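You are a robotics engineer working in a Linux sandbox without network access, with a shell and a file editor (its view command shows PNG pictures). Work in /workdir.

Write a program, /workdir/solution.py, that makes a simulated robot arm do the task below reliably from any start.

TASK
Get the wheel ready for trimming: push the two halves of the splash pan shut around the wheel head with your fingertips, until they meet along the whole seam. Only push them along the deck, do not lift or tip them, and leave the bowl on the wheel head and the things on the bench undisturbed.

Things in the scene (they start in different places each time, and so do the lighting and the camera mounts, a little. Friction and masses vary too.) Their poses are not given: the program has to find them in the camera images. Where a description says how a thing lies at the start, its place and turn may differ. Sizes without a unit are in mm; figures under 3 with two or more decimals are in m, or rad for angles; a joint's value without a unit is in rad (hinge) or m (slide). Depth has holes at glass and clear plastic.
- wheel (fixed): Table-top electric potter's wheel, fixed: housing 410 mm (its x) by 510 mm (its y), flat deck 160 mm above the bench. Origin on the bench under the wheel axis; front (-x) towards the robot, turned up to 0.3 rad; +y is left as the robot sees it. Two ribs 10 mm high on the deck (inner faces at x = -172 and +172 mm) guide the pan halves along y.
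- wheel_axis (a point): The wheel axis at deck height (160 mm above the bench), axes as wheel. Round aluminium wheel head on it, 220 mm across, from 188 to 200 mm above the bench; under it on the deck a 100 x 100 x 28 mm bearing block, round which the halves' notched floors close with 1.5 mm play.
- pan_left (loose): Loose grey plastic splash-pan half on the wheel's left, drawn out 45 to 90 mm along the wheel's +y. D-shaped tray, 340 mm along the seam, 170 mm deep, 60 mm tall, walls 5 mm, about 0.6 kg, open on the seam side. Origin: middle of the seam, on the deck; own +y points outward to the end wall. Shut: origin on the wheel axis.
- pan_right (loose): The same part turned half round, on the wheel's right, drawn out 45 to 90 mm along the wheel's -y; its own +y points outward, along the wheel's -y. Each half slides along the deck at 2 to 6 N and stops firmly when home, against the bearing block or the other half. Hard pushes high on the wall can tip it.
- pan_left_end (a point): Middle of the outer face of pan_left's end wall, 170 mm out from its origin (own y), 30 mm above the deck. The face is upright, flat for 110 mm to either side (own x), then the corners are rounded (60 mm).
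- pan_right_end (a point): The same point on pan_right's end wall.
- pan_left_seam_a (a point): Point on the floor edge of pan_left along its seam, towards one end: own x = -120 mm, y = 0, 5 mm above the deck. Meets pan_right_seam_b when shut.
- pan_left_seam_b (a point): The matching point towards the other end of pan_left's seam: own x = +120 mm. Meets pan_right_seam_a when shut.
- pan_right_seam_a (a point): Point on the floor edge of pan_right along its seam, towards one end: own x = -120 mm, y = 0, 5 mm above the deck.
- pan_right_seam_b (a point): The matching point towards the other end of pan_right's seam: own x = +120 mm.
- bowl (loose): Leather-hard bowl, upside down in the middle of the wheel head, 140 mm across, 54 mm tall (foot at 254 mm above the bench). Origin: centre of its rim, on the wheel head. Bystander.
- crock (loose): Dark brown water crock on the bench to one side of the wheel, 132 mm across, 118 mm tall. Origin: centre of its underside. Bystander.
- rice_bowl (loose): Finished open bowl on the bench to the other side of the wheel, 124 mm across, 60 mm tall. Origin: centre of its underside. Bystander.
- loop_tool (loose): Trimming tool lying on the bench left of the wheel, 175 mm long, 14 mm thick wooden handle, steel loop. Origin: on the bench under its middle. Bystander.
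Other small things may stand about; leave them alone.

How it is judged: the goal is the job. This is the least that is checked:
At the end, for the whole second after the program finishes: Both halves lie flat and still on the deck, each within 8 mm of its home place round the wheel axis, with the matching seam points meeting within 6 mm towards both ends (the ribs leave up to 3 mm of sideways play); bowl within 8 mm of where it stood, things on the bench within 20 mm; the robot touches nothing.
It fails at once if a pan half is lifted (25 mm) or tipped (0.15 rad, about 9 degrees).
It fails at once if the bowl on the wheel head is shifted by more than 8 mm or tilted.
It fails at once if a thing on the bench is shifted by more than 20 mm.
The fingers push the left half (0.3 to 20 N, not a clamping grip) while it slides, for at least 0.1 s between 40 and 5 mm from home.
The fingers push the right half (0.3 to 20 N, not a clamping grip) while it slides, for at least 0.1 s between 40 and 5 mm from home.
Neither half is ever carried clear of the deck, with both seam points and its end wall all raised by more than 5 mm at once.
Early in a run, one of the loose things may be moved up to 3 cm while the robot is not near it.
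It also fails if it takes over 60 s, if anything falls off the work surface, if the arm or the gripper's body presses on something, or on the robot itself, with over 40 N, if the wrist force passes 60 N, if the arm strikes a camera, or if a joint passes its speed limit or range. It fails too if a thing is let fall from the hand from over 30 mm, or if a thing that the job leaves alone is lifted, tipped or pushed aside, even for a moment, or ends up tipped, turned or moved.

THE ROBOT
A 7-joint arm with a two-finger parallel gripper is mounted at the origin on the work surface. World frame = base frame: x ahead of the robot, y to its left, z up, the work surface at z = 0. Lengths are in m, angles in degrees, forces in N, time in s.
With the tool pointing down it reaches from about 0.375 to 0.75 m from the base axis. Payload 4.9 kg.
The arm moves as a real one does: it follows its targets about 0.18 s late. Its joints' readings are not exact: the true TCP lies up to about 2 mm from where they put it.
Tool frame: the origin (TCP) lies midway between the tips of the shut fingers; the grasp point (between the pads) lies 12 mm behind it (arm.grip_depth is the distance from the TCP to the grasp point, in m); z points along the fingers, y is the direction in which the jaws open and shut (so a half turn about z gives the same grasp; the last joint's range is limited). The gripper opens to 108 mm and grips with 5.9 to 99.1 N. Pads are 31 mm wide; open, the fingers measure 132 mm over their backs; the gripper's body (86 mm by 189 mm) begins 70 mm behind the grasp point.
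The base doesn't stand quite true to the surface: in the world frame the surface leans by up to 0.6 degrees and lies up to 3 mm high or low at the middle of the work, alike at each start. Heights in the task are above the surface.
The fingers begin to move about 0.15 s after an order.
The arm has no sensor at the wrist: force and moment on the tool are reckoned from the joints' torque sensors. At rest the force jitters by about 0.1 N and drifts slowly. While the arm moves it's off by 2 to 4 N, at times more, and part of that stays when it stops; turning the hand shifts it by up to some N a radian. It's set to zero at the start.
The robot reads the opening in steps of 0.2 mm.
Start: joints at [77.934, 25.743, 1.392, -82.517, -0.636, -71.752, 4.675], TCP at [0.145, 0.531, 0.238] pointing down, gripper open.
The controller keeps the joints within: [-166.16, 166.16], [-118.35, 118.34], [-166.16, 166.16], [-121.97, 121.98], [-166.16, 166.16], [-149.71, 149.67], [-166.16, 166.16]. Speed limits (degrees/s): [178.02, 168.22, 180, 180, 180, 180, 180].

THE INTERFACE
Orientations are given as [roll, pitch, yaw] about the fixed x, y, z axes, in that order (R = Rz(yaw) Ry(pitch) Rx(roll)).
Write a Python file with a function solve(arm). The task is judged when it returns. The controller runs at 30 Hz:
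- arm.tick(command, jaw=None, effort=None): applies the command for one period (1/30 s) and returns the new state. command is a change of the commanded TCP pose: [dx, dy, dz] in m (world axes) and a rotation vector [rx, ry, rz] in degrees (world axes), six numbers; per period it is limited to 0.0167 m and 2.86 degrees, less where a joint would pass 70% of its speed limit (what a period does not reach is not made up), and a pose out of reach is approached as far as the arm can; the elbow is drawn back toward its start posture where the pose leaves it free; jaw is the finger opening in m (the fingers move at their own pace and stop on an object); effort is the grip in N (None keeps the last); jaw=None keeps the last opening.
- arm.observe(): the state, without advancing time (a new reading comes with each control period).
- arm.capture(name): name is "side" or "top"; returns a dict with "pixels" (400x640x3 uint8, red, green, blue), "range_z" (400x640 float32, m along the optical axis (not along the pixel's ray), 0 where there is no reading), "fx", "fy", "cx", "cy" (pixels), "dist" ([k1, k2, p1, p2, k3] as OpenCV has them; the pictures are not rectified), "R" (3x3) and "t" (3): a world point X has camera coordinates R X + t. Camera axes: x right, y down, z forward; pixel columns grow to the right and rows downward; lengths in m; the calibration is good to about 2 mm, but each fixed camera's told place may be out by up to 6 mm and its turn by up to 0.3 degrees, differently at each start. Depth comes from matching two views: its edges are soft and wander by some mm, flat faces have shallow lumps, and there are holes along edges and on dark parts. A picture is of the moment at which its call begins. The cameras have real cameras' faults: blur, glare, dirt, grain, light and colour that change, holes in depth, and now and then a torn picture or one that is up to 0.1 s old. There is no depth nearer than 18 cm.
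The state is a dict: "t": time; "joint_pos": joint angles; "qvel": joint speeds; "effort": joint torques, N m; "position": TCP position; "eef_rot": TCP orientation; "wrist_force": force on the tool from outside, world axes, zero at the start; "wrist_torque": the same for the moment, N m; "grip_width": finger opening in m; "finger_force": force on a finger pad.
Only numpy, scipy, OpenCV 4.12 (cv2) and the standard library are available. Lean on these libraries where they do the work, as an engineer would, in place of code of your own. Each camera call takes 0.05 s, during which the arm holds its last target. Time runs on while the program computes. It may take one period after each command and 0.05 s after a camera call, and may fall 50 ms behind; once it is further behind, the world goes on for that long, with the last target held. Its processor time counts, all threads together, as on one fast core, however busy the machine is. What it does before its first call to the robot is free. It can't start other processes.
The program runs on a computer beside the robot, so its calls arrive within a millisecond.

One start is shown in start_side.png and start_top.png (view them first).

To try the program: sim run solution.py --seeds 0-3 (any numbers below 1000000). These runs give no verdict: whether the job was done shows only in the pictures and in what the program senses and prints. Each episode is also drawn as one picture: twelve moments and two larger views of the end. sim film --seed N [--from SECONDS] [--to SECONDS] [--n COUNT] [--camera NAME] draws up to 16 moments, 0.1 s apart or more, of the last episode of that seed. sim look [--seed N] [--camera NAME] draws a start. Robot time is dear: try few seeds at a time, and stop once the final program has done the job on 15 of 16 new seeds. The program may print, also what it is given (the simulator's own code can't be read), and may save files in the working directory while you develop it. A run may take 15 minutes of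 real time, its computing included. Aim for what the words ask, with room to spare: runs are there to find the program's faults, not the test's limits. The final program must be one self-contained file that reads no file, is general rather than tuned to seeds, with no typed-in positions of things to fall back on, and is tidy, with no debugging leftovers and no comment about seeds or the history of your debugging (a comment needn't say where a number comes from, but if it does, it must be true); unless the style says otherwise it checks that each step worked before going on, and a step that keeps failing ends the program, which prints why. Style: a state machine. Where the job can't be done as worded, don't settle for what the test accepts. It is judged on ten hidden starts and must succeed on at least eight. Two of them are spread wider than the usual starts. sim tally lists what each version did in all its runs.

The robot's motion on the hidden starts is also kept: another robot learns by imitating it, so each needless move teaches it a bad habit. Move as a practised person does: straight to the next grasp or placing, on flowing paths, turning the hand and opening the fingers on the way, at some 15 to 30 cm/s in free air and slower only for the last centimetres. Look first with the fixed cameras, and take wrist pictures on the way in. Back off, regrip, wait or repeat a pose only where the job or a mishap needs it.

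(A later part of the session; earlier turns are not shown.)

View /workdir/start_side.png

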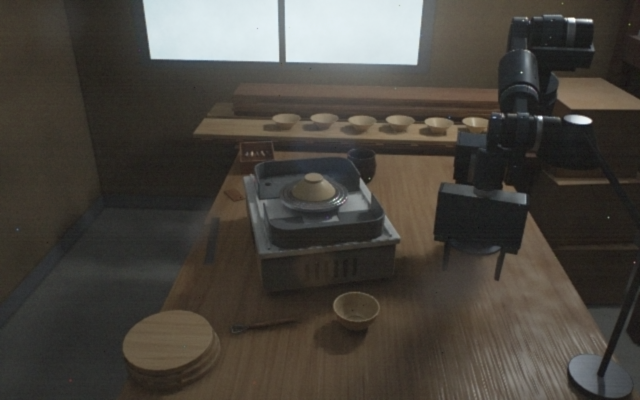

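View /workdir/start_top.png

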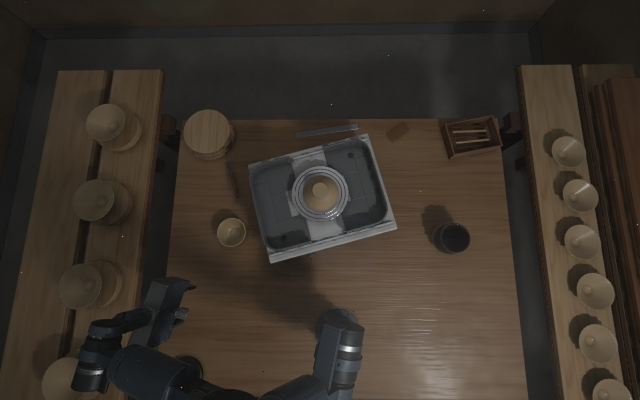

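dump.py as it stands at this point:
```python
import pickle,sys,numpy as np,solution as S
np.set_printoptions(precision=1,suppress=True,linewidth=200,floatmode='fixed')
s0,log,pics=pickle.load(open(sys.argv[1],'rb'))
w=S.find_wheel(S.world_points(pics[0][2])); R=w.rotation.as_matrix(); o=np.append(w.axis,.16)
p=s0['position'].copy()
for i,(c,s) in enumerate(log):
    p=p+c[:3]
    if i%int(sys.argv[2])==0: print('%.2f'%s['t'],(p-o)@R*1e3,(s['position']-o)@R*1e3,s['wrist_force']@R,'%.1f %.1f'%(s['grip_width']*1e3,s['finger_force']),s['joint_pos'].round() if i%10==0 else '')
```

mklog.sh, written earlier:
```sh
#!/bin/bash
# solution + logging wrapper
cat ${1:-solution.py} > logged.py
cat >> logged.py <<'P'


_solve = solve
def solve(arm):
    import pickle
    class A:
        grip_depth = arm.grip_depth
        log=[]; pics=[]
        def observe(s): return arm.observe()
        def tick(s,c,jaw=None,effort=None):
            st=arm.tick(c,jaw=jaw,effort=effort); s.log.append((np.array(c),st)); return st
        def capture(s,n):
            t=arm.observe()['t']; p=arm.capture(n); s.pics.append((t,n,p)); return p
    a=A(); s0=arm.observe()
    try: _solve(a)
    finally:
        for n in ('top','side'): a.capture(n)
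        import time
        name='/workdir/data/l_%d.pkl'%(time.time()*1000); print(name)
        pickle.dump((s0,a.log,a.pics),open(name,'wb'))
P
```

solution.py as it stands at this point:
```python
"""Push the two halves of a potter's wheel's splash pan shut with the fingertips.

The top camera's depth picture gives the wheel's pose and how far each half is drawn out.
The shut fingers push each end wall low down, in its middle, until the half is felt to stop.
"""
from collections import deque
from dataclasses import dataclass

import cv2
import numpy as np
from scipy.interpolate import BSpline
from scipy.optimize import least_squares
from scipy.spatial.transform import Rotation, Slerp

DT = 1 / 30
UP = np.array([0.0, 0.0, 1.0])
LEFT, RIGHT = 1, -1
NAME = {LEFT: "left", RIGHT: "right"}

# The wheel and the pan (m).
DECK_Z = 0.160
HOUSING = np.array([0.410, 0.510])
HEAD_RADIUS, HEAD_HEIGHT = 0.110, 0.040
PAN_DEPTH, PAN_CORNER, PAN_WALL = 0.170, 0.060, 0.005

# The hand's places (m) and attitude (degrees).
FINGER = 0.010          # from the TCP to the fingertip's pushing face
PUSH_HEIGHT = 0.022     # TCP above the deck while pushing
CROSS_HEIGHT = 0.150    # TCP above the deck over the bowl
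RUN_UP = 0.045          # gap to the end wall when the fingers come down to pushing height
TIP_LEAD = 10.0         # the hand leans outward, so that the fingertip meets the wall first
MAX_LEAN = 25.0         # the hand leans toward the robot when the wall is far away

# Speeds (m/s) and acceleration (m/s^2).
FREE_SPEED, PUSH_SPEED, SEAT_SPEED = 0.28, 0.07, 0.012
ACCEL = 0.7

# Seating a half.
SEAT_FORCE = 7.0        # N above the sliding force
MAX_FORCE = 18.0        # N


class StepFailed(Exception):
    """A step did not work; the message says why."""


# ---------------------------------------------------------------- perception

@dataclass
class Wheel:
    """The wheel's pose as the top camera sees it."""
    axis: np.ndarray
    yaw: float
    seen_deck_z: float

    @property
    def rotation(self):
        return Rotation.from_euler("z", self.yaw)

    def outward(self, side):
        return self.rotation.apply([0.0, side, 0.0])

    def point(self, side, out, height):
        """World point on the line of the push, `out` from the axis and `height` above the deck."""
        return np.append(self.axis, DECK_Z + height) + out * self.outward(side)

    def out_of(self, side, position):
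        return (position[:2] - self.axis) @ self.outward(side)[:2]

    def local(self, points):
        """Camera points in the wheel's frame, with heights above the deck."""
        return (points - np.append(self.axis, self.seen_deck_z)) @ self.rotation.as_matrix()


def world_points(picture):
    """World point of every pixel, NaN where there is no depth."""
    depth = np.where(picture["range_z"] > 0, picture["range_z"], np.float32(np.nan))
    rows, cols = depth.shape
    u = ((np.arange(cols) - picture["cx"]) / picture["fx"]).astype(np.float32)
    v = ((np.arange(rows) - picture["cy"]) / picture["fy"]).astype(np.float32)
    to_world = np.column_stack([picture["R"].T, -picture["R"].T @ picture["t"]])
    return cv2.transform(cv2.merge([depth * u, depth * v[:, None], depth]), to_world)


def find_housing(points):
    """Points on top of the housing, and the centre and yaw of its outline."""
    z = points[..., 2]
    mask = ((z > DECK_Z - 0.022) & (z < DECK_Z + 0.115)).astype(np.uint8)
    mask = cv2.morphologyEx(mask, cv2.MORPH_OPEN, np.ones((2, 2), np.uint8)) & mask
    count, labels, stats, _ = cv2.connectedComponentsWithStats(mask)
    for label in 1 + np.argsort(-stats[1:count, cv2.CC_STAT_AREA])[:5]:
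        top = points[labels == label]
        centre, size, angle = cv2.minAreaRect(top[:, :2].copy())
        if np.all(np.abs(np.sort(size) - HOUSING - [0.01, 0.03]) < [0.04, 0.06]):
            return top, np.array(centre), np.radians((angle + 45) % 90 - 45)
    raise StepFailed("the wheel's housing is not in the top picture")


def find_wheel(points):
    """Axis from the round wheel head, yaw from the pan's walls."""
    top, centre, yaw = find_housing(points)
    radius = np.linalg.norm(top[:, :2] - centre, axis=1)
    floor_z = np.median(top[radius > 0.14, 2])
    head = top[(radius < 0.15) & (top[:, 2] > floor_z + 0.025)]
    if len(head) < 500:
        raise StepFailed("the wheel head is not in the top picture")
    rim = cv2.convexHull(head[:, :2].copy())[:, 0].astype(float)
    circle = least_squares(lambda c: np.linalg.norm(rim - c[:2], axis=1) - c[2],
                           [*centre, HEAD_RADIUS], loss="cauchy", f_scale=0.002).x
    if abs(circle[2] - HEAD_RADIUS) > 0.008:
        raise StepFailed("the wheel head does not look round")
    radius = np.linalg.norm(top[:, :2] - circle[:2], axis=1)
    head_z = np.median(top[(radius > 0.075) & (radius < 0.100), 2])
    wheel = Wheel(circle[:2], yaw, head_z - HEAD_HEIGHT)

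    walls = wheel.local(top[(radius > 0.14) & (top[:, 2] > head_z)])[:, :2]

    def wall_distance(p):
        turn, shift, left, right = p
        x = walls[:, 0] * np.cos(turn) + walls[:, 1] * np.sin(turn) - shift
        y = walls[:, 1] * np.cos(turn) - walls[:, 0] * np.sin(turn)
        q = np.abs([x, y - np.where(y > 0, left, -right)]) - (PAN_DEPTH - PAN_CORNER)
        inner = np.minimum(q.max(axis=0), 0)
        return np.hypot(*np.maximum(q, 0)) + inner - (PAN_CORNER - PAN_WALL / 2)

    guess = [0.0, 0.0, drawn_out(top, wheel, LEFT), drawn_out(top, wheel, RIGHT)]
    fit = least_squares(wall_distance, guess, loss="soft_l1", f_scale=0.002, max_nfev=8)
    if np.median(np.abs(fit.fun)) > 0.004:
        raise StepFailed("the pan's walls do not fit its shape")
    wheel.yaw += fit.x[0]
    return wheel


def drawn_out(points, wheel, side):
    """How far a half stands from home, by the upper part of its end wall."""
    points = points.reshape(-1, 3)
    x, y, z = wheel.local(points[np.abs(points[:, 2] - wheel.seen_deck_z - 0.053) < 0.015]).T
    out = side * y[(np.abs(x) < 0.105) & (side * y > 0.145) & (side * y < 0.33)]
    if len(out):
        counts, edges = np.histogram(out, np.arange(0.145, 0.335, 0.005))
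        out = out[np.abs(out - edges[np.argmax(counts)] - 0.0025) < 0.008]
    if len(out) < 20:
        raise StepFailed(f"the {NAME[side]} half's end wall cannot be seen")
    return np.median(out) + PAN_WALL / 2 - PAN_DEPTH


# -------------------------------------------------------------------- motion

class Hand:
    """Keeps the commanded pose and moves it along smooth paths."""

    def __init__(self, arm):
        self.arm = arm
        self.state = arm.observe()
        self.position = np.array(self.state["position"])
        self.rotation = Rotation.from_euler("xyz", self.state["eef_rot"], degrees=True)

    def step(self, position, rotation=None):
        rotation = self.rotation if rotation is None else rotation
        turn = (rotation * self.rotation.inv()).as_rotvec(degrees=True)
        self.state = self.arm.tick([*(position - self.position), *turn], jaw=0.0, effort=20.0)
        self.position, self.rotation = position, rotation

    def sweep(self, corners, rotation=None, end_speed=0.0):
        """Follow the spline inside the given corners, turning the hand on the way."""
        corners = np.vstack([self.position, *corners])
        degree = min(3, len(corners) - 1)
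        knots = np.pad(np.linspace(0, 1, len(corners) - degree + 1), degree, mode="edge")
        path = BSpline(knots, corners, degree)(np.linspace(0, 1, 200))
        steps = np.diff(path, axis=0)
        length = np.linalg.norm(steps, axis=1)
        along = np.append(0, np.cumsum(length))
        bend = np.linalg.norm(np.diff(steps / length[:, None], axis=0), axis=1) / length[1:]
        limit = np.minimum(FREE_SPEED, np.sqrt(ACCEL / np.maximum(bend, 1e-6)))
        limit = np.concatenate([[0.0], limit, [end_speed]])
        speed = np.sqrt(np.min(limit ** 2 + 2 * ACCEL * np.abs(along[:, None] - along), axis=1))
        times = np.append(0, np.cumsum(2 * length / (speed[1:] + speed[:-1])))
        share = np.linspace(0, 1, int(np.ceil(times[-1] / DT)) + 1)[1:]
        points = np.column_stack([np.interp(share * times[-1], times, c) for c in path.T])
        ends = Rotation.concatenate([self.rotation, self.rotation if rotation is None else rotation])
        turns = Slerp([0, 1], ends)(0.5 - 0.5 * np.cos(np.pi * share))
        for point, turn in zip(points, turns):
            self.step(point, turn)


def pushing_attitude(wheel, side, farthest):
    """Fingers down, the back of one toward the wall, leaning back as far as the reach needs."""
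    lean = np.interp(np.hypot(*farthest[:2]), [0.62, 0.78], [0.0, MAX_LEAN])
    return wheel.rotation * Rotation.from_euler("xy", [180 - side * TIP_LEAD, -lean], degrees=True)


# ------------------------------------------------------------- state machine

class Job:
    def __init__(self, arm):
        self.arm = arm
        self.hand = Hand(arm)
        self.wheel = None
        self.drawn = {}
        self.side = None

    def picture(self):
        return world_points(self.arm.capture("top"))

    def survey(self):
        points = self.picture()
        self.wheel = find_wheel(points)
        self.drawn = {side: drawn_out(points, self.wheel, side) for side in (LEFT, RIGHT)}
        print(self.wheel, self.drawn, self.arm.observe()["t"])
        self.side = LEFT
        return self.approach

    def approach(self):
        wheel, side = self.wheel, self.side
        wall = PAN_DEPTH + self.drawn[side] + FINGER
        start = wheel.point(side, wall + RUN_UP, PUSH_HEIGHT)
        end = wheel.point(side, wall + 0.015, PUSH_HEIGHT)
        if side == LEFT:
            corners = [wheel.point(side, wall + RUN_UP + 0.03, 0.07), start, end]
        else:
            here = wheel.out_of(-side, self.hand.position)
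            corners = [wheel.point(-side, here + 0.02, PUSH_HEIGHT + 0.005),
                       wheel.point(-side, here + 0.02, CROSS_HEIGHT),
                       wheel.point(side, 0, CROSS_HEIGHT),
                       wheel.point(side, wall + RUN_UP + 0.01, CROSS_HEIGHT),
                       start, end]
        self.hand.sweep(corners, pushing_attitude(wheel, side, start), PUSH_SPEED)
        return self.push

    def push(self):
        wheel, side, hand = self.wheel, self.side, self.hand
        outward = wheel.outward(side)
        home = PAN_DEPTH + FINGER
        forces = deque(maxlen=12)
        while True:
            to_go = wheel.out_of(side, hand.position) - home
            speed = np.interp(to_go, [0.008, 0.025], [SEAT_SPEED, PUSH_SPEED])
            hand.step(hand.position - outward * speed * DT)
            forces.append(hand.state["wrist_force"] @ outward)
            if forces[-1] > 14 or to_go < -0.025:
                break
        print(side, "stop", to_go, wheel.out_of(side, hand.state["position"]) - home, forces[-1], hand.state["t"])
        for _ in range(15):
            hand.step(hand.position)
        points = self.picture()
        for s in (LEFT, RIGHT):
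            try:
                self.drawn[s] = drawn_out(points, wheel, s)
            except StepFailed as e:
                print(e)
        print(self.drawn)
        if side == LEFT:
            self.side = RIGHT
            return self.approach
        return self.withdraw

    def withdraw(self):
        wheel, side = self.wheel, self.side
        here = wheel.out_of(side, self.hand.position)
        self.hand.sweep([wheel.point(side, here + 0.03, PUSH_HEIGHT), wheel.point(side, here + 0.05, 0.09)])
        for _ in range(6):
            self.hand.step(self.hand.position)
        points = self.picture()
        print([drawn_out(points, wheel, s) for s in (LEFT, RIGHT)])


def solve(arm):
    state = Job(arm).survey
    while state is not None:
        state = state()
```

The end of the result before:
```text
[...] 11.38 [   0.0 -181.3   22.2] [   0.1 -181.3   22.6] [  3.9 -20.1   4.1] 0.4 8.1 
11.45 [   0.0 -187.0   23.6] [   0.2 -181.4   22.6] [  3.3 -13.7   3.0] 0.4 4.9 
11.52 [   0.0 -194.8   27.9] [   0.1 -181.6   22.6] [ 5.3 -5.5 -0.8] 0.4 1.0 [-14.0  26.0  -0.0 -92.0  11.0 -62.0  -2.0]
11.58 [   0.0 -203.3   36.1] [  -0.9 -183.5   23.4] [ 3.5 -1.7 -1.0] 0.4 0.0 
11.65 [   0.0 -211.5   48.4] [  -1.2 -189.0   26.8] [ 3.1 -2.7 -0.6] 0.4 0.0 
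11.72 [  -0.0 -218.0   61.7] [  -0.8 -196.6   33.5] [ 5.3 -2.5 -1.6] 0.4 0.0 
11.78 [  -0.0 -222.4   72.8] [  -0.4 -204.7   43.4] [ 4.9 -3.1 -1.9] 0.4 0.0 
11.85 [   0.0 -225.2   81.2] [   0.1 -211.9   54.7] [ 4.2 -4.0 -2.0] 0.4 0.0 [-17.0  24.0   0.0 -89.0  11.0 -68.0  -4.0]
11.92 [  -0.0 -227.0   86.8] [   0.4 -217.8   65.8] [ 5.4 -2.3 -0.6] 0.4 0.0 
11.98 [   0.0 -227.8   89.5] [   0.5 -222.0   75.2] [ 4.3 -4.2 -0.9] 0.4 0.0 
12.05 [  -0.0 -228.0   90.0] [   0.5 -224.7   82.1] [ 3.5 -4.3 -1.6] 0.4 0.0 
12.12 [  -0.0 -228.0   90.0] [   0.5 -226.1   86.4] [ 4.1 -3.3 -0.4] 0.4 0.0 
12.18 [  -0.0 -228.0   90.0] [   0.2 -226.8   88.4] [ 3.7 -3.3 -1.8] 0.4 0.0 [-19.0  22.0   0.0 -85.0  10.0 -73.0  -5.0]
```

```bash
cd /workdir; cat > edit.py <<'E'
s=open('solution.py').read()
head=s[:s.index("# The hand's places")]
perc=s[s.index("class StepFailed"):s.index("# -------------------------------------------------------------------- motion")]
consts='''# The hand's places (m) and attitude (degrees).
FINGER = 0.0096         # from the TCP to the fingertip's pushing face
PUSH_HEIGHT = 0.022     # TCP above the deck while pushing
CLEAR_HEIGHT = 0.090    # TCP above the deck, clear of the pan's rim
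CROSS_HEIGHT = 0.145    # TCP above the deck, clear of the bowl
RUN_UP = 0.045          # room left outside an end wall, in case the half has been moved
BACK_OFF = 0.028        # the fingers leave a wall level before they rise
TIP_LEAD = 10.0         # the hand leans outward, so that the fingertip meets the wall first
MAX_LEAN = 25.0         # the hand leans toward the robot when the wall is far away

# Speeds (m/s), acceleration (m/s^2) and the longest step of one period (m).
FREE_SPEED, PUSH_SPEED, SEAT_SPEED = 0.28, 0.065, 0.018
ACCEL = 0.7
MAX_STEP = 0.016

# Forces (N).
SEAT_FORCE = 9.0        # more than a half takes to slide
STOP_FORCE = 16.0       # ends any motion at once

# Checks (m) and retries.
CAMERA_ERROR = 0.014    # how far the felt home may lie from the seen one
HOME_TOLERANCE = 0.005
SEAM_TOLERANCE = 0.003
PUSH_OFFSETS = (0.0, 0.035, -0.035)  # where along the wall each try pushes, to free a caught half


'''
rest='''# -------------------------------------------------------------------- motion

class Hand:
    """Keeps the commanded pose and moves it along smooth paths, with the fingers shut."""

    def __init__(self, arm):
        self.arm = arm
        self.state = arm.observe()
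        self.position = np.array(self.state["position"])
        self.rotation = Rotation.from_euler("xyz", self.state["eef_rot"], degrees=True)

    def step(self, position, rotation=None):
        rotation = self.rotation if rotation is None else rotation
        move = position - self.position
        move *= MAX_STEP / max(np.linalg.norm(move), MAX_STEP)
        turn = (rotation * self.rotation.inv()).as_rotvec(degrees=True)
        self.state = self.arm.tick([*move, *turn], jaw=0.0, effort=20.0)
        self.position, self.rotation = self.position + move, rotation

    def relax(self):
        """Stop pressing: take the target back to where the hand is."""
        self.step(np.array(self.state["position"]))

    def sweep(self, corners, rotation=None, end_speed=0.0):
        """Follow the spline inside the given corners, turning the hand on the way."""
        points = timed_path(np.vstack([self.position, *corners]), end_speed)
        ends = [self.rotation, self.rotation if rotation is None else rotation]
        share = np.linspace(0, 1, len(points) + 1)[1:]
        turns = Slerp([0, 1], Rotation.concatenate(ends))(0.5 - 0.5 * np.cos(np.pi * share))
        free = False
        for point, turn in zip(points, turns):
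            self.step(point, turn)
            force = np.linalg.norm(self.state["wrist_force"])
            if free and force > STOP_FORCE:
                self.relax()
                raise StepFailed("the hand ran into something")
            free = free or force < SEAT_FORCE


def timed_path(corners, end_speed):
    """One point a period along a B-spline, from rest, slowing for its bends."""
    degree = min(3, len(corners) - 1)
    knots = np.pad(np.linspace(0, 1, len(corners) - degree + 1), degree, mode="edge")
    path = BSpline(knots, corners, degree)(np.linspace(0, 1, 200))
    steps = np.diff(path, axis=0)
    length = np.linalg.norm(steps, axis=1)
    along = np.append(0, np.cumsum(length))
    bend = np.linalg.norm(np.diff(steps / length[:, None], axis=0), axis=1) / length[1:]
    limit = np.minimum(FREE_SPEED, np.sqrt(ACCEL / np.maximum(bend, 1e-6)))
    limit = np.concatenate([[0.0], limit, [end_speed]])
    speed = np.sqrt(np.min(limit ** 2 + 2 * ACCEL * np.abs(along[:, None] - along), axis=1))
    times = np.append(0, np.cumsum(2 * length / (speed[1:] + speed[:-1])))
    ticks = np.linspace(0, times[-1], int(np.ceil(times[-1] / DT)) + 1)[1:]
    return np.column_stack([np.interp(ticks, times, axis) for axis in path.T])


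def pushing_attitude(wheel, side, farthest):
    """Fingers down, the back of one toward the wall, leaning as far as the reach needs."""
    lean = np.interp(np.hypot(*farthest[:2]), [0.64, 0.80], [0.0, MAX_LEAN])
    return wheel.rotation * Rotation.from_euler("xy", [180 - side * TIP_LEAD, -lean], degrees=True)


# ------------------------------------------------------------- state machine

class State(Enum):
    SURVEY = auto()
    APPROACH = auto()
    PUSH = auto()
    CHECK_HOME = auto()
    CHECK_SEAM = auto()
    WITHDRAW = auto()
    INSPECT = auto()
    RECOVER = auto()
    DONE = auto()
    FAILED = auto()


class Job:
    """Shuts the left half, which is nearer to the hand, then the right one against it.

    Each state has a method of its name, which returns the next state or raises StepFailed.
    """

    def __init__(self, arm):
        self.arm = arm
        self.hand = Hand(arm)
        self.wheel = None
        self.side = LEFT
        self.seen = {}          # each half's distance from home, as last seen
        self.felt = {}          # the same where its push ended, by the arm's own position
        self.at_wall = False
        self.failures = 0

    def run(self):
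        state = State.SURVEY
        while state not in (State.DONE, State.FAILED):
            try:
                state = getattr(self, state.name.lower())()
            except StepFailed as error:
                print(f"{state.name} failed: {error}")
                state = self.after_failure(state)
        print("The pan is shut." if state is State.DONE else "Gave up: a step kept failing.")

    def after_failure(self, state):
        if state is State.SURVEY:
            return State.FAILED
        self.failures += 1
        if self.failures > len(PUSH_OFFSETS):
            return State.FAILED
        return State.RECOVER

    # States.

    def survey(self):
        """Find the wheel and both halves, with new pictures if the first are poor."""
        for tries_left in reversed(range(4)):
            points = self.top_points(3)
            try:
                self.wheel = find_wheel(points)
                self.seen = {side: drawn_out(points, self.wheel, side) for side in NAME}
                return State.APPROACH
            except StepFailed:
                if not tries_left:
                    raise

    def approach(self):
        """Swing to the outside of the end wall and arrive already moving toward it."""
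        wheel, side, position = self.wheel, self.side, self.hand.position
        wall = PAN_DEPTH + self.seen[side] + FINGER
        offset = PUSH_OFFSETS[self.failures]
        run_in = [wheel.point(side, wall + gap, PUSH_HEIGHT, offset) for gap in (RUN_UP, 0.018)]
        here = wheel.out_of(side, position)
        if here > PAN_DEPTH:
            corners = [wheel.point(side, wall + RUN_UP + 0.025, position[2] - DECK_Z, offset)]
        else:
            corners = [position - BACK_OFF * wheel.outward(side)]
            corners += [wheel.point(side, out, CROSS_HEIGHT)
                        for out in (here - BACK_OFF, 0.0, wall + RUN_UP + 0.01)]
        self.at_wall = False
        self.hand.sweep(corners + run_in, pushing_attitude(wheel, side, run_in[0]), PUSH_SPEED)
        return State.PUSH

    def push(self):
        """Slide the half inward, slowly at the last, until it stands still under the finger."""
        wheel, side, hand = self.wheel, self.side, self.hand
        outward = wheel.outward(side)
        if side == LEFT:
            home, doubt = 0.0, CAMERA_ERROR
        else:
            home, doubt = -self.felt[LEFT], 2 * SEAM_TOLERANCE
        self.at_wall = True
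        places, forces = [], []
        while True:
            to_go = self.from_home(hand.position) - home
            if to_go < -doubt - 0.015:
                raise StepFailed(f"the {NAME[side]} half was not felt to stop")
            speed = np.interp(to_go - doubt, [-0.004, 0.012], [SEAT_SPEED, PUSH_SPEED])
            hand.step(hand.position - outward * speed * DT)
            places.append(self.from_home(hand.state["position"]))
            forces.append(hand.state["wrist_force"] @ outward)
            force = forces[-1] - np.median(forces[:7])
            still = len(places) > 3 and places[-4] - places[-1] < SEAT_SPEED * DT
            if force > STOP_FORCE or (force > SEAT_FORCE and still):
                break
        hand.relax()
        self.felt[side] = places[-1]
        return State.CHECK_HOME if side == LEFT else State.CHECK_SEAM

    def check_home(self):
        """The left half must have stopped at the bearing block; also look anew at the right one."""
        if abs(self.felt[LEFT]) > CAMERA_ERROR:
            raise StepFailed(f"the left half stopped {1000 * self.felt[LEFT]:.0f} mm from home")
        self.look_at([RIGHT])
        self.side = RIGHT
        return State.APPROACH

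    def check_seam(self):
        """The two stops must lie a whole pan apart."""
        gap = self.felt[LEFT] + self.felt[RIGHT]
        if gap > SEAM_TOLERANCE:
            raise StepFailed(f"the halves stopped {1000 * gap:.0f} mm apart")
        return State.WITHDRAW

    def withdraw(self):
        self.leave()
        return State.INSPECT

    def inspect(self):
        """Every end wall that the arm does not hide must be seen at home."""
        for side in self.look_at(NAME, pictures=3):
            if abs(self.seen[side]) > HOME_TOLERANCE:
                raise StepFailed(f"the {NAME[side]} half is seen {1000 * self.seen[side]:.0f} mm from home")
        return State.DONE

    def recover(self):
        """Get clear, look again and go back to the first half that is not home."""
        self.leave()
        if self.failures == len(PUSH_OFFSETS):
            return State.FAILED
        self.look_at(NAME, pictures=3)
        if self.seen[LEFT] > HOME_TOLERANCE:
            self.side = LEFT
        return State.APPROACH

    # Helpers.

    def top_points(self, pictures):
        """World points from the top camera; the median of several pictures hides a torn one."""
        shots = [self.arm.capture("top") for _ in range(pictures)]
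        depth = np.median([shot["range_z"] for shot in shots], axis=0)
        return world_points({**shots[0], "range_z": depth})

    def look_at(self, sides, pictures=1):
        """Measure the given halves again; returns those whose end wall is in view."""
        points, in_view = self.top_points(pictures), []
        for side in sides:
            with suppress(StepFailed):
                self.seen[side] = drawn_out(points, self.wheel, side)
                in_view.append(side)
        return in_view

    def from_home(self, position):
        """How far the present half is from home when the TCP touches it at `position`."""
        return self.wheel.out_of(self.side, position) - PAN_DEPTH - FINGER

    def leave(self):
        """Move off the wall and above the rim or, away from a wall, straight up."""
        position, outward = self.hand.position, self.wheel.outward(self.side)
        height = position[2] - DECK_Z
        if self.at_wall:
            rise = (CLEAR_HEIGHT - height) * UP
            self.hand.sweep([position + BACK_OFF * outward, position + 2 * BACK_OFF * outward + rise])
        elif height < CLEAR_HEIGHT - 0.005:
            self.hand.sweep([position + (CLEAR_HEIGHT - height) * UP])
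        self.at_wall = False


def solve(arm):
    Job(arm).run()
'''
head=head.replace("from collections import deque\nfrom dataclasses import dataclass\n","from contextlib import suppress\nfrom dataclasses import dataclass\nfrom enum import Enum, auto\n")
perc=perc.replace('''    def point(self, side, out, height):
        """World point on the line of the push, `out` from the axis and `height` above the deck."""
        return np.append(self.axis, DECK_Z + height) + out * self.outward(side)
''','''    def point(self, side, out, height, offset=0.0):
        """World point `out` from the axis, `height` above the deck and `offset` along the seam."""
        return np.append(self.axis, DECK_Z) + self.rotation.apply([offset, side * out, height])
''')
open('solution.py','w').write(head+consts+perc+rest)
E
python3 edit.py
cat > summ.py <<'E'
import pickle,sys,glob,numpy as np,cv2,solution as S
np.set_printoptions(precision=1,suppress=True,linewidth=200,floatmode='fixed')
tiles=[]
for f in sorted(glob.glob('data/l_*.pkl'))[-int(sys.argv[1]):]:
    s0,log,pics=pickle.load(open(f,'rb'))
    P0=S.world_points(pics[0][2]); w=S.find_wheel(P0); R=w.rotation.as_matrix(); o=np.append(w.axis,.16)
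    def dr(P):
        r=[]
        for s in(1,-1):
            try:r.append(S.drawn_out(P,w,s)*1e3)
            except S.StepFailed:r.append(np.nan)
        return np.array(r)
    def ends(P):
        x,y,z=w.local(P.reshape(-1,3)).T; r=[]
        for s in(1,-1):
            for a in(-1,1):
                m=(abs(z-.053)<.015)&(a*x>.04)&(a*x<.105)&(abs(s*y-.168)<.012)
                r.append(np.median(s*y[m])*1e3-167.5 if m.sum()>5 else np.nan)
        return np.array(r)
    def bowl(P):
        q=w.local(P.reshape(-1,3)); m=(np.hypot(q[:,0],q[:,1])<.11)&(q[:,2]>.06)&(q[:,2]<.11); return q[m,:2].mean(0)*1e3
    T=np.array([s['t'] for c,s in log]); X=np.array([(s['position']-o)@R*1e3 for c,s in log]); ff=np.array([s['finger_force'] for c,s in log]); Q=np.array([s['joint_pos'] for c,s in log])
    P1=S.world_points(pics[-2][2])
    print(f[-10:],'axis',w.axis*1e3,'yaw %.2f'%w.yaw,'T %.1f'%T[-1],'q4max %.0f'%Q[:,3].max(),'bowl',bowl(P0),bowl(P1))
    print('   seen',*['%.1f:%s'%(t,dr(S.world_points(p))) for t,n,p in [pics[0],pics[3],pics[-2]]],'ends',ends(P1))
    st=[]
    for s in(1,-1):
        m=(ff>.2)&(s*X[:,1]>0); st.append((s*X[m,1]).min()-179.6)
        print('   contact %.2f-%.2f'%(T[m][0],T[m][-1]),'first',X[m][0],'last',X[m][-1],'slide %.1f peak %.1f'%(2*np.median(ff[m]),2*ff[m].max()),'stop %.1f'%st[-1])
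    print('   gap %.1f'%sum(st))
    c=pics[-2][2]; u=c['R']@o+c['t']; u=(int(u[0]/u[2]*c['fx']+c['cx']),int(u[1]/u[2]*c['fy']+c['cy']))
    im=c['pixels'][u[1]-80:u[1]+80,u[0]-80:u[0]+80,::-1].astype(float); im=np.clip(im*230/np.percentile(im,98),0,255).astype(np.uint8)
    tiles.append(cv2.resize(im,None,fx=3,fy=3,interpolation=cv2.INTER_CUBIC))
while len(tiles)%4: tiles.append(tiles[0]*0)
cv2.imwrite('a.png',np.vstack([np.hstack(tiles[i:i+4]) for i in range(0,len(tiles),4)]))
E
./mklog.sh; sim run logged.py --seeds 2-5; python3 summ.py 4
```

View /workdir/a.png

```text
seed 2: ran (11.78 s)
  peaks (forces smoothed over 0.04 s; joint_speed as a share of its limit): {'wrist_N': 13.52, 'joint_speed': 0.23}
  printed:
    The pan is shut.
    /workdir/data/l_1799216830891.pkl
seed 3: ran (11.68 s)
  peaks (forces smoothed over 0.04 s; joint_speed as a share of its limit): {'wrist_N': 12.14, 'joint_speed': 0.21}
  printed:
    The pan is shut.
    /workdir/data/l_1799216831682.pkl
seed 4: ran (11.65 s)
  peaks (forces smoothed over 0.04 s; joint_speed as a share of its limit): {'wrist_N': 13.06, 'joint_speed': 0.23}
  printed:
    The pan is shut.
    /workdir/data/l_1799216830464.pkl
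seed 5: ran (11.12 s)
  peaks (forces smoothed over 0.04 s; joint_speed as a share of its limit): {'wrist_N': 11.24, 'joint_speed': 0.21}
  printed:
    The pan is shut.
    /workdir/data/l_1799216831652.pkl
seed 2 drawn, picture: /workdir/pics/film_12_2.png
seed 3 drawn, picture: /workdir/pics/film_12_3.png
seed 4 drawn, picture: /workdir/pics/film_12_4.png
seed 5 drawn, picture: /workdir/pics/film_12_5.png
4 run
830464.pkl axis [574.6  42.4] yaw -0.26 T 10.1 q4max -53 bowl [-6.1  0.2] [-6.9  0.6]
   seen 0.0:[60.7 66.1] 4.6:[ 0.4 66.3] 10.2:[ 1.8 -0.8] ends [ 2.3  2.4  0.3 -2.1]
   contact 2.95-4.80 first [ -0.0 244.9  23.5] last [ -0.5 182.1  22.9] slide 2.4 peak 12.2 stop 2.3
   contact 7.97-9.53 first [   1.2 -244.4   23.0] last [   1.0 -177.8   22.6] slide 2.9 peak 13.3 stop -2.0
   gap 0.3
830891.pkl axis [555.9   3.2] yaw -0.25 T 10.2 q4max -56 bowl [-6.3  0.9] [-6.1  1.7]
   seen 0.0:[75.8 59.1] 4.9:[-1.4 59.0] 10.4:[ 0.5 -1.9] ends [ 1.4 -0.6 -0.2 -2.1]
   contact 2.98-5.10 first [ -0.7 255.6  23.2] last [ -1.1 178.1  22.7] slide 2.6 peak 9.1 stop -1.5
   contact 8.17-9.67 first [   0.3 -243.5   23.2] last [   0.3 -181.9   22.6] slide 2.7 peak 13.9 stop 2.1
   gap 0.6
831652.pkl axis [556.3 -40.7] yaw -0.13 T 9.6 q4max -61 bowl [-6.8  4.9] [-6.7  4.7]
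   seen 0.0:[60.9 43.1] 4.5:[-1.1 42.9] 9.7:[ 0.8 -2.9] ends [ 1.6  0.7 -2.8 -2.6]
   contact 2.92-4.70 first [  0.1 242.8  23.2] last [ -0.1 180.7  22.8] slide 1.4 peak 9.9 stop 1.0
   contact 7.77-9.00 first [   0.7 -225.1   23.3] last [   0.3 -179.4   22.9] slide 2.0 peak 11.6 stop -0.4
   gap 0.5
831682.pkl axis [595.8  23.4] yaw 0.05 T 10.1 q4max -56 bowl [-5.8  2.0] [-6.5  2.6]
   seen 0.0:[63.6 83.4] 4.2:[-0.4 84.1] 10.3:[ 1.2 -3.4] ends [ 1.1  2.2 -4.5 -1.7]
   contact 2.72-4.40 first [  0.4 249.9  23.2] last [  0.3 184.0  22.6] slide 2.1 peak 9.5 stop 4.3
   contact 7.67-9.57 first [   0.2 -262.3   23.1] last [  -0.0 -175.9   23.0] slide 1.8 peak 12.7 stop -3.9
   gap 0.5
```

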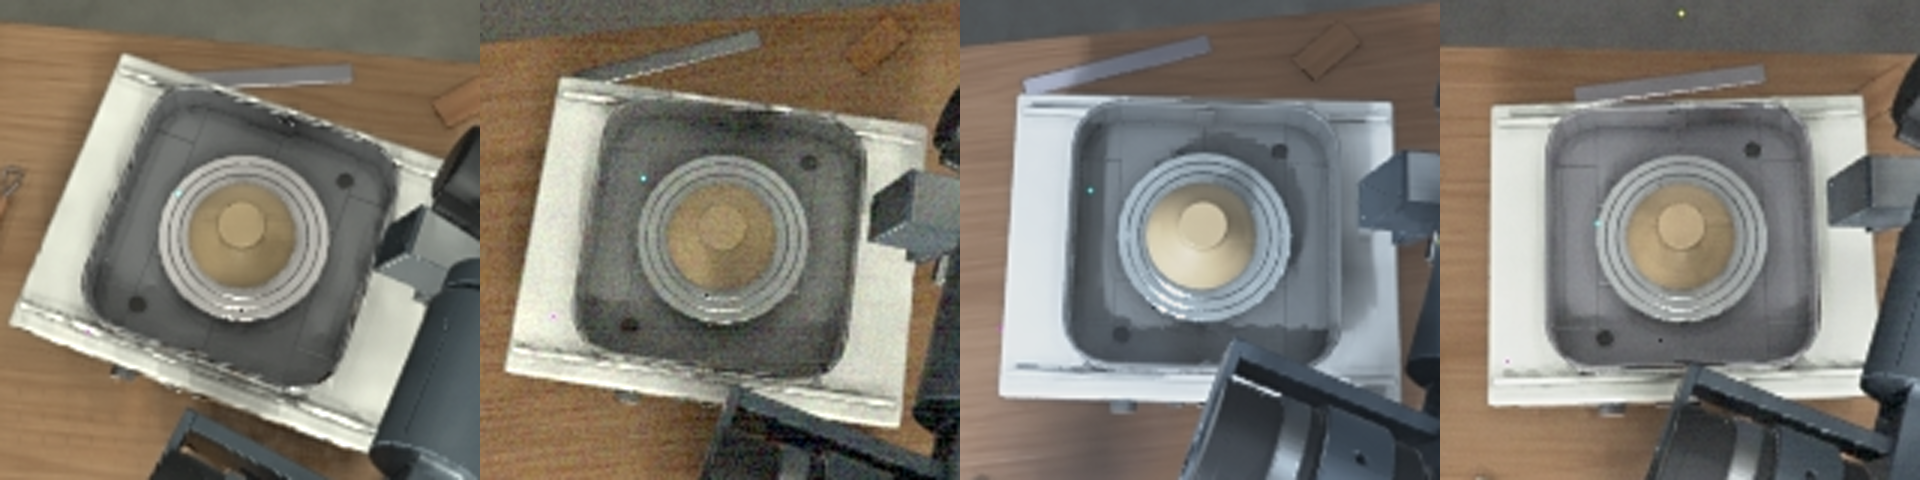

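```bash
cd /workdir; cat > edit.py <<'E'
s=open('solution.py').read()
def r(a,b):
    global s
    assert s.count(a)==1,a
    s=s.replace(a,b)
r("FINGER = 0.0096 ","FINGER = 0.011  ")
r('''CAMERA_ERROR = 0.014    # how far the felt home may lie from the seen one
HOME_TOLERANCE = 0.005
''','''CAMERA_DOUBT = 0.012    # the slow part of a push begins this early when home is only seen
TOUCH_DOUBT = 0.004     # and this early when it has been felt
STOP_RANGE = 0.020      # a stop further than this from the expected place is not home
HOME_TOLERANCE = 0.006
''')
r("home, doubt = 0.0, CAMERA_ERROR","home, doubt = 0.0, CAMERA_DOUBT")
r("-self.felt[LEFT], 2 * SEAM_TOLERANCE","-self.felt[LEFT], TOUCH_DOUBT")
r("if to_go < -doubt - 0.015:","if to_go < -doubt - STOP_RANGE:")
r("if abs(self.felt[LEFT]) > CAMERA_ERROR:","if self.felt[LEFT] > STOP_RANGE:")
r('''            if abs(self.seen[side]) > HOME_TOLERANCE:
                raise StepFailed(f"the {NAME[side]} half is seen {1000 * self.seen[side]:.0f} mm from home")
''','''            if self.seen[side] > HOME_TOLERANCE:
                raise StepFailed(f"the {NAME[side]} half is {1000 * self.seen[side]:.0f} mm out")
''')
r("(radius < 0.15) & (top","(radius < 0.14) & (top")
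r('''                state = self.after_failure(state)
''','''                self.failures += 1
                hopeless = state in (State.SURVEY, State.RECOVER)
                state = State.FAILED if hopeless else State.RECOVER
''')
r('''    def after_failure(self, state):
        if state is State.SURVEY:
            return State.FAILED
        self.failures += 1
        if self.failures > len(PUSH_OFFSETS):
            return State.FAILED
        return State.RECOVER

''','')
r('''        free = False
''','''        free = False  # the guard waits until the force of the last push has died away
''')
r('''            force = forces[-1] - np.median(forces[:7])
''','''            force = forces[-1] - np.median(forces[:7])  # the run-in gives the reading's offset
''')
r('''            self.hand.sweep([position + BACK_OFF * outward, position + 2 * BACK_OFF * outward + rise])
''','''            away = BACK_OFF * outward
            self.hand.sweep([position + away, position + 2 * away + rise])
''')
open('solution.py','w').write(s)
E
python3 edit.py
cp solution.py f1.py; cat >> f1.py <<'E'

# fault: both halves stand 30 mm further out than believed
_ap=Job.approach
def ap(self):
    self.seen[self.side]-=0.03
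    return _ap(self)
Job.approach=ap
E
cp solution.py f2.py; cat >> f2.py <<'E'

# fault: first left push and first right push end early
_push=Job.push
done=set()
def push(self):
    if self.side in done: return _push(self)
    done.add(self.side); self.at_wall=True
    lim=0.03 if self.side==LEFT else 0.012-self.felt[LEFT]
    while self.from_home(self.hand.state['position'])>lim:
        self.hand.step(self.hand.position-self.wheel.outward(self.side)*0.04*DT)
    self.hand.relax(); self.felt[self.side]=self.from_home(self.hand.state['position'])
    return State.CHECK_HOME if self.side==LEFT else State.CHECK_SEAM
Job.push=push
E
./mklog.sh f1.py; sim run logged.py --seeds 6-7; ./mklog.sh f2.py; sim run logged.py --seeds 8-9; python3 summ.py 4; python3 dump.py data/l_1799216830891.pkl 1 | awk '$1>4.6 && $1<5.8'
```

View /workdir/a.png

```text
seed 6: ran (11.02 s)
  peaks (forces smoothed over 0.04 s; joint_speed as a share of its limit): {'wrist_N': 15.14, 'joint_speed': 0.21}
  printed:
    The pan is shut.
    /workdir/data/l_1799216921429.pkl
seed 7: ran (11.15 s)
  peaks (forces smoothed over 0.04 s; joint_speed as a share of its limit): {'wrist_N': 15.94, 'joint_speed': 0.21}
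  printed:
    The pan is shut.
    /workdir/data/l_1799216923785.pkl
seed 6 drawn, picture: /workdir/pics/film_14_6.png
seed 7 drawn, picture: /workdir/pics/film_14_7.png
2 run
seed 8: ran (16.42 s)
  peaks (forces smoothed over 0.04 s; joint_speed as a share of its limit): {'wrist_N': 13.78, 'joint_speed': 0.21}
  printed:
    CHECK_HOME failed: the left half stopped 28 mm from home
    CHECK_SEAM failed: the halves stopped 11 mm apart
    The pan is shut.
    /workdir/data/l_1799216960608.pkl
seed 9: ran (17.58 s)
  peaks (forces smoothed over 0.04 s; joint_speed as a share of its limit): {'wrist_N': 14.93, 'joint_speed': 0.22}
  printed:
    CHECK_HOME failed: the left half stopped 27 mm from home
    CHECK_SEAM failed: the halves stopped 10 mm apart
    The pan is shut.
    /workdir/data/l_1799216964860.pkl
seed 8 drawn, picture: /workdir/pics/film_16_8.png
seed 9 drawn, picture: /workdir/pics/film_16_9.png
2 run
921429.pkl axis [545.9  -7.9] yaw -0.07 T 9.5 q4max -66 bowl [-8.8  3.2] [-8.2  4.0]
   seen 0.0:[72.1 81.5] 4.1:[-1.2 80.9] 9.6:[ 2.2 -1.4] ends [ 2.6  1.3 -1.5 -1.2]
   contact 2.42-4.27 first [ -3.9 255.5  27.8] last [  0.0 182.1  22.7] slide 2.4 peak 12.0 stop 2.4
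   contact 7.00-8.90 first [  -1.7 -262.7   31.3] last [  -0.7 -177.6   22.9] slide 2.3 peak 15.7 stop -2.2
   gap 0.2
923785.pkl axis [575.5 -39.0] yaw -0.16 T 9.6 q4max -61 bowl [-7.6  0.1] [-8.5 -1.0]
   seen 0.0:[83.3 67.1] 4.5:[-2.0 66.5] 9.8:[ 1.7 -3.6] ends [ 2.6  0.8 -3.5 -3.5]
   contact 2.62-4.73 first [ -5.0 265.6  27.4] last [ -0.5 182.3  23.0] slide 2.3 peak 15.0 stop 2.5
   contact 7.40-9.03 first [  -0.6 -247.5   31.0] last [  -0.1 -177.3   22.8] slide 2.1 peak 12.9 stop -2.5
   gap 0.0
960608.pkl axis [539.5  98.5] yaw 0.17 T 14.9 q4max -60 bowl [-6.5 -3.2] [-7.5 -2.5]
   seen 0.0:[60.4 66.7] 4.1:[20.0 66.8] 15.0:[-0.6 -1.9] ends [-0.7 -0.8 -2.1  0.1]
   contact 2.45-6.52 first [  0.4 247.1  22.9] last [ 35.3 183.3  22.9] slide 2.1 peak 13.1 stop 3.4
   contact 9.92-14.30 first [  35.2 -245.8   22.7] last [ -34.9 -176.8   23.1] slide 2.3 peak 14.5 stop -3.1
   gap 0.4
964860.pkl axis [585.6  -6.0] yaw 0.17 T 16.0 q4max -55 bowl [-10.7   4.5] [-10.8   5.1]
   seen 0.0:[86.3 68.1] 5.0:[25.6 66.9] 16.2:[ 2.7 -3.3] ends [ 3.8  0.3 -3.7 -2.2]
   contact 2.85-7.75 first [  0.1 267.5  22.6] last [ 34.9 179.5  22.8] slide 2.2 peak 13.5 stop -0.3
   contact 11.05-15.47 first [  35.2 -251.3   23.0] last [ -35.2 -180.0   23.4] slide 2.7 peak 15.5 stop 0.2
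   gap -0.1
4.62 [ -0.4 178.2  22.0] [ -0.4 181.6  22.4] [1.5 2.9 5.7] 0.4 1.3 
4.65 [ -0.4 177.6  22.0] [ -0.4 181.0  22.4] [1.4 2.3 5.5] 0.4 1.2 
4.68 [ -0.4 177.0  22.0] [ -0.4 180.4  22.4] [1.2 2.0 5.7] 0.4 1.2 
4.72 [ -0.4 176.4  22.0] [ -0.4 179.7  22.4] [1.8 2.3 5.5] 0.4 1.2 
4.75 [ -0.4 175.8  22.0] [ -0.4 179.1  22.4] [1.5 2.6 5.0] 0.4 1.2 
4.78 [ -0.4 175.2  22.0] [ -0.4 178.5  22.4] [2.0 2.5 4.5] 0.4 1.2 
4.82 [ -0.4 174.6  22.0] [ -0.4 178.2  22.4] [1.3 6.4 6.6] 0.4 3.3 
4.85 [ -0.4 174.0  22.0] [ -0.4 178.2  22.5] [1.1 6.7 6.1] 0.4 3.3 [ 32.0  39.0  -8.0 -75.0  -9.0 -67.0  44.0]
4.88 [ -0.4 173.4  22.0] [ -0.4 178.2  22.5] [1.6 7.7 5.7] 0.4 3.9 
4.92 [ -0.4 178.2  22.5] [ -0.4 178.1  22.5] [1.3 9.0 6.0] 0.4 4.5 
5.00 [ -0.4 179.0  22.5] [ -0.6 178.1  22.6] [1.2 6.4 1.8] 0.4 3.1 
5.03 [ -0.4 179.8  22.6] [ -0.7 178.1  22.6] [1.6 5.4 1.3] 0.4 2.6 
5.07 [ -0.4 181.6  22.8] [ -0.9 178.1  22.6] [ 1.5  3.0 -0.6] 0.4 1.5 
5.10 [ -0.4 184.2  23.6] [ -1.1 178.1  22.7] [ 2.0  1.6 -0.7] 0.4 1.0 
5.13 [ -0.4 187.2  25.1] [ -1.0 178.2  22.9] [ 1.7 -0.5  1.4] 0.4 0.1 
5.17 [ -0.4 190.1  27.5] [ -0.8 178.6  23.4] [ 2.0 -1.1  1.5] 0.4 0.0 
5.20 [ -0.4 192.6  30.6] [ -0.6 179.8  23.9] [ 1.1 -1.5  1.6] 0.4 0.0 
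5.23 [ -0.4 194.9  34.7] [ -0.4 181.6  24.7] [ 0.5 -1.9  1.5] 0.4 0.0 [ 32.0  39.0  -7.0 -74.0  -9.0 -68.0  45.0]
5.27 [ -0.4 196.6  39.7] [ -0.3 183.8  25.9] [ 0.6 -2.0  0.6] 0.4 0.0 
5.30 [ -0.4 197.8  45.6] [ -0.3 186.3  27.6] [-0.5 -0.8  0.2] 0.4 0.0 
5.33 [ -0.4 198.4  52.3] [ -0.4 188.9  29.8] [-0.5 -1.5  0.0] 0.4 0.0 
5.37 [ -0.4 198.2  59.7] [ -0.5 191.4  32.7] [-2.1 -0.3  0.5] 0.4 0.0 
5.40 [ -0.4 197.2  67.6] [ -0.7 193.6  36.2] [-1.7 -0.6  0.7] 0.4 0.0 
5.43 [ -0.4 195.3  75.5] [ -0.9 195.3  40.6] [-2.1 -0.0  0.2] 0.4 0.0 
5.47 [ -0.4 192.8  83.4] [ -0.9 196.3  45.8] [-1.5 -1.5 -1.1] 0.4 0.0 
5.50 [ -0.4 189.5  90.9] [ -0.8 196.7  51.9] [-1.7 -1.0 -0.3] 0.4 0.0 
5.53 [ -0.4 185.5  97.9] [ -0.6 196.5  58.6] [-2.0 -0.4 -1.0] 0.4 0.0 
5.57 [ -0.4 181.1 104.4] [ -0.5 195.6  65.7] [-1.6  0.1  0.6] 0.4 0.0 [ 31.0  37.0  -5.0 -69.0  -9.0 -74.0  44.0]
5.60 [ -0.4 176.2 110.2] [ -0.4 194.1  73.0] [-0.8 -0.4 -0.7] 0.4 0.0 
5.63 [ -0.4 170.8 115.3] [ -0.3 191.8  80.3] [-0.9 -0.9  0.2] 0.4 0.0 
5.67 [ -0.4 164.8 119.9] [ -0.1 188.8  87.4] [-0.4 -0.6  0.5] 0.4 0.0 
5.70 [ -0.4 157.9 124.2] [ -0.0 185.3  94.2] [ 0.0 -0.9  2.0] 0.4 0.0 
5.73 [ -0.4 150.1 128.1] [  0.1 181.1 100.5] [ 0.2 -2.1  1.2] 0.4 0.0 
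5.77 [ -0.4 141.5 131.5] [  0.1 176.3 106.5] [-0.4 -1.8  1.4] 0.4 0.0
```

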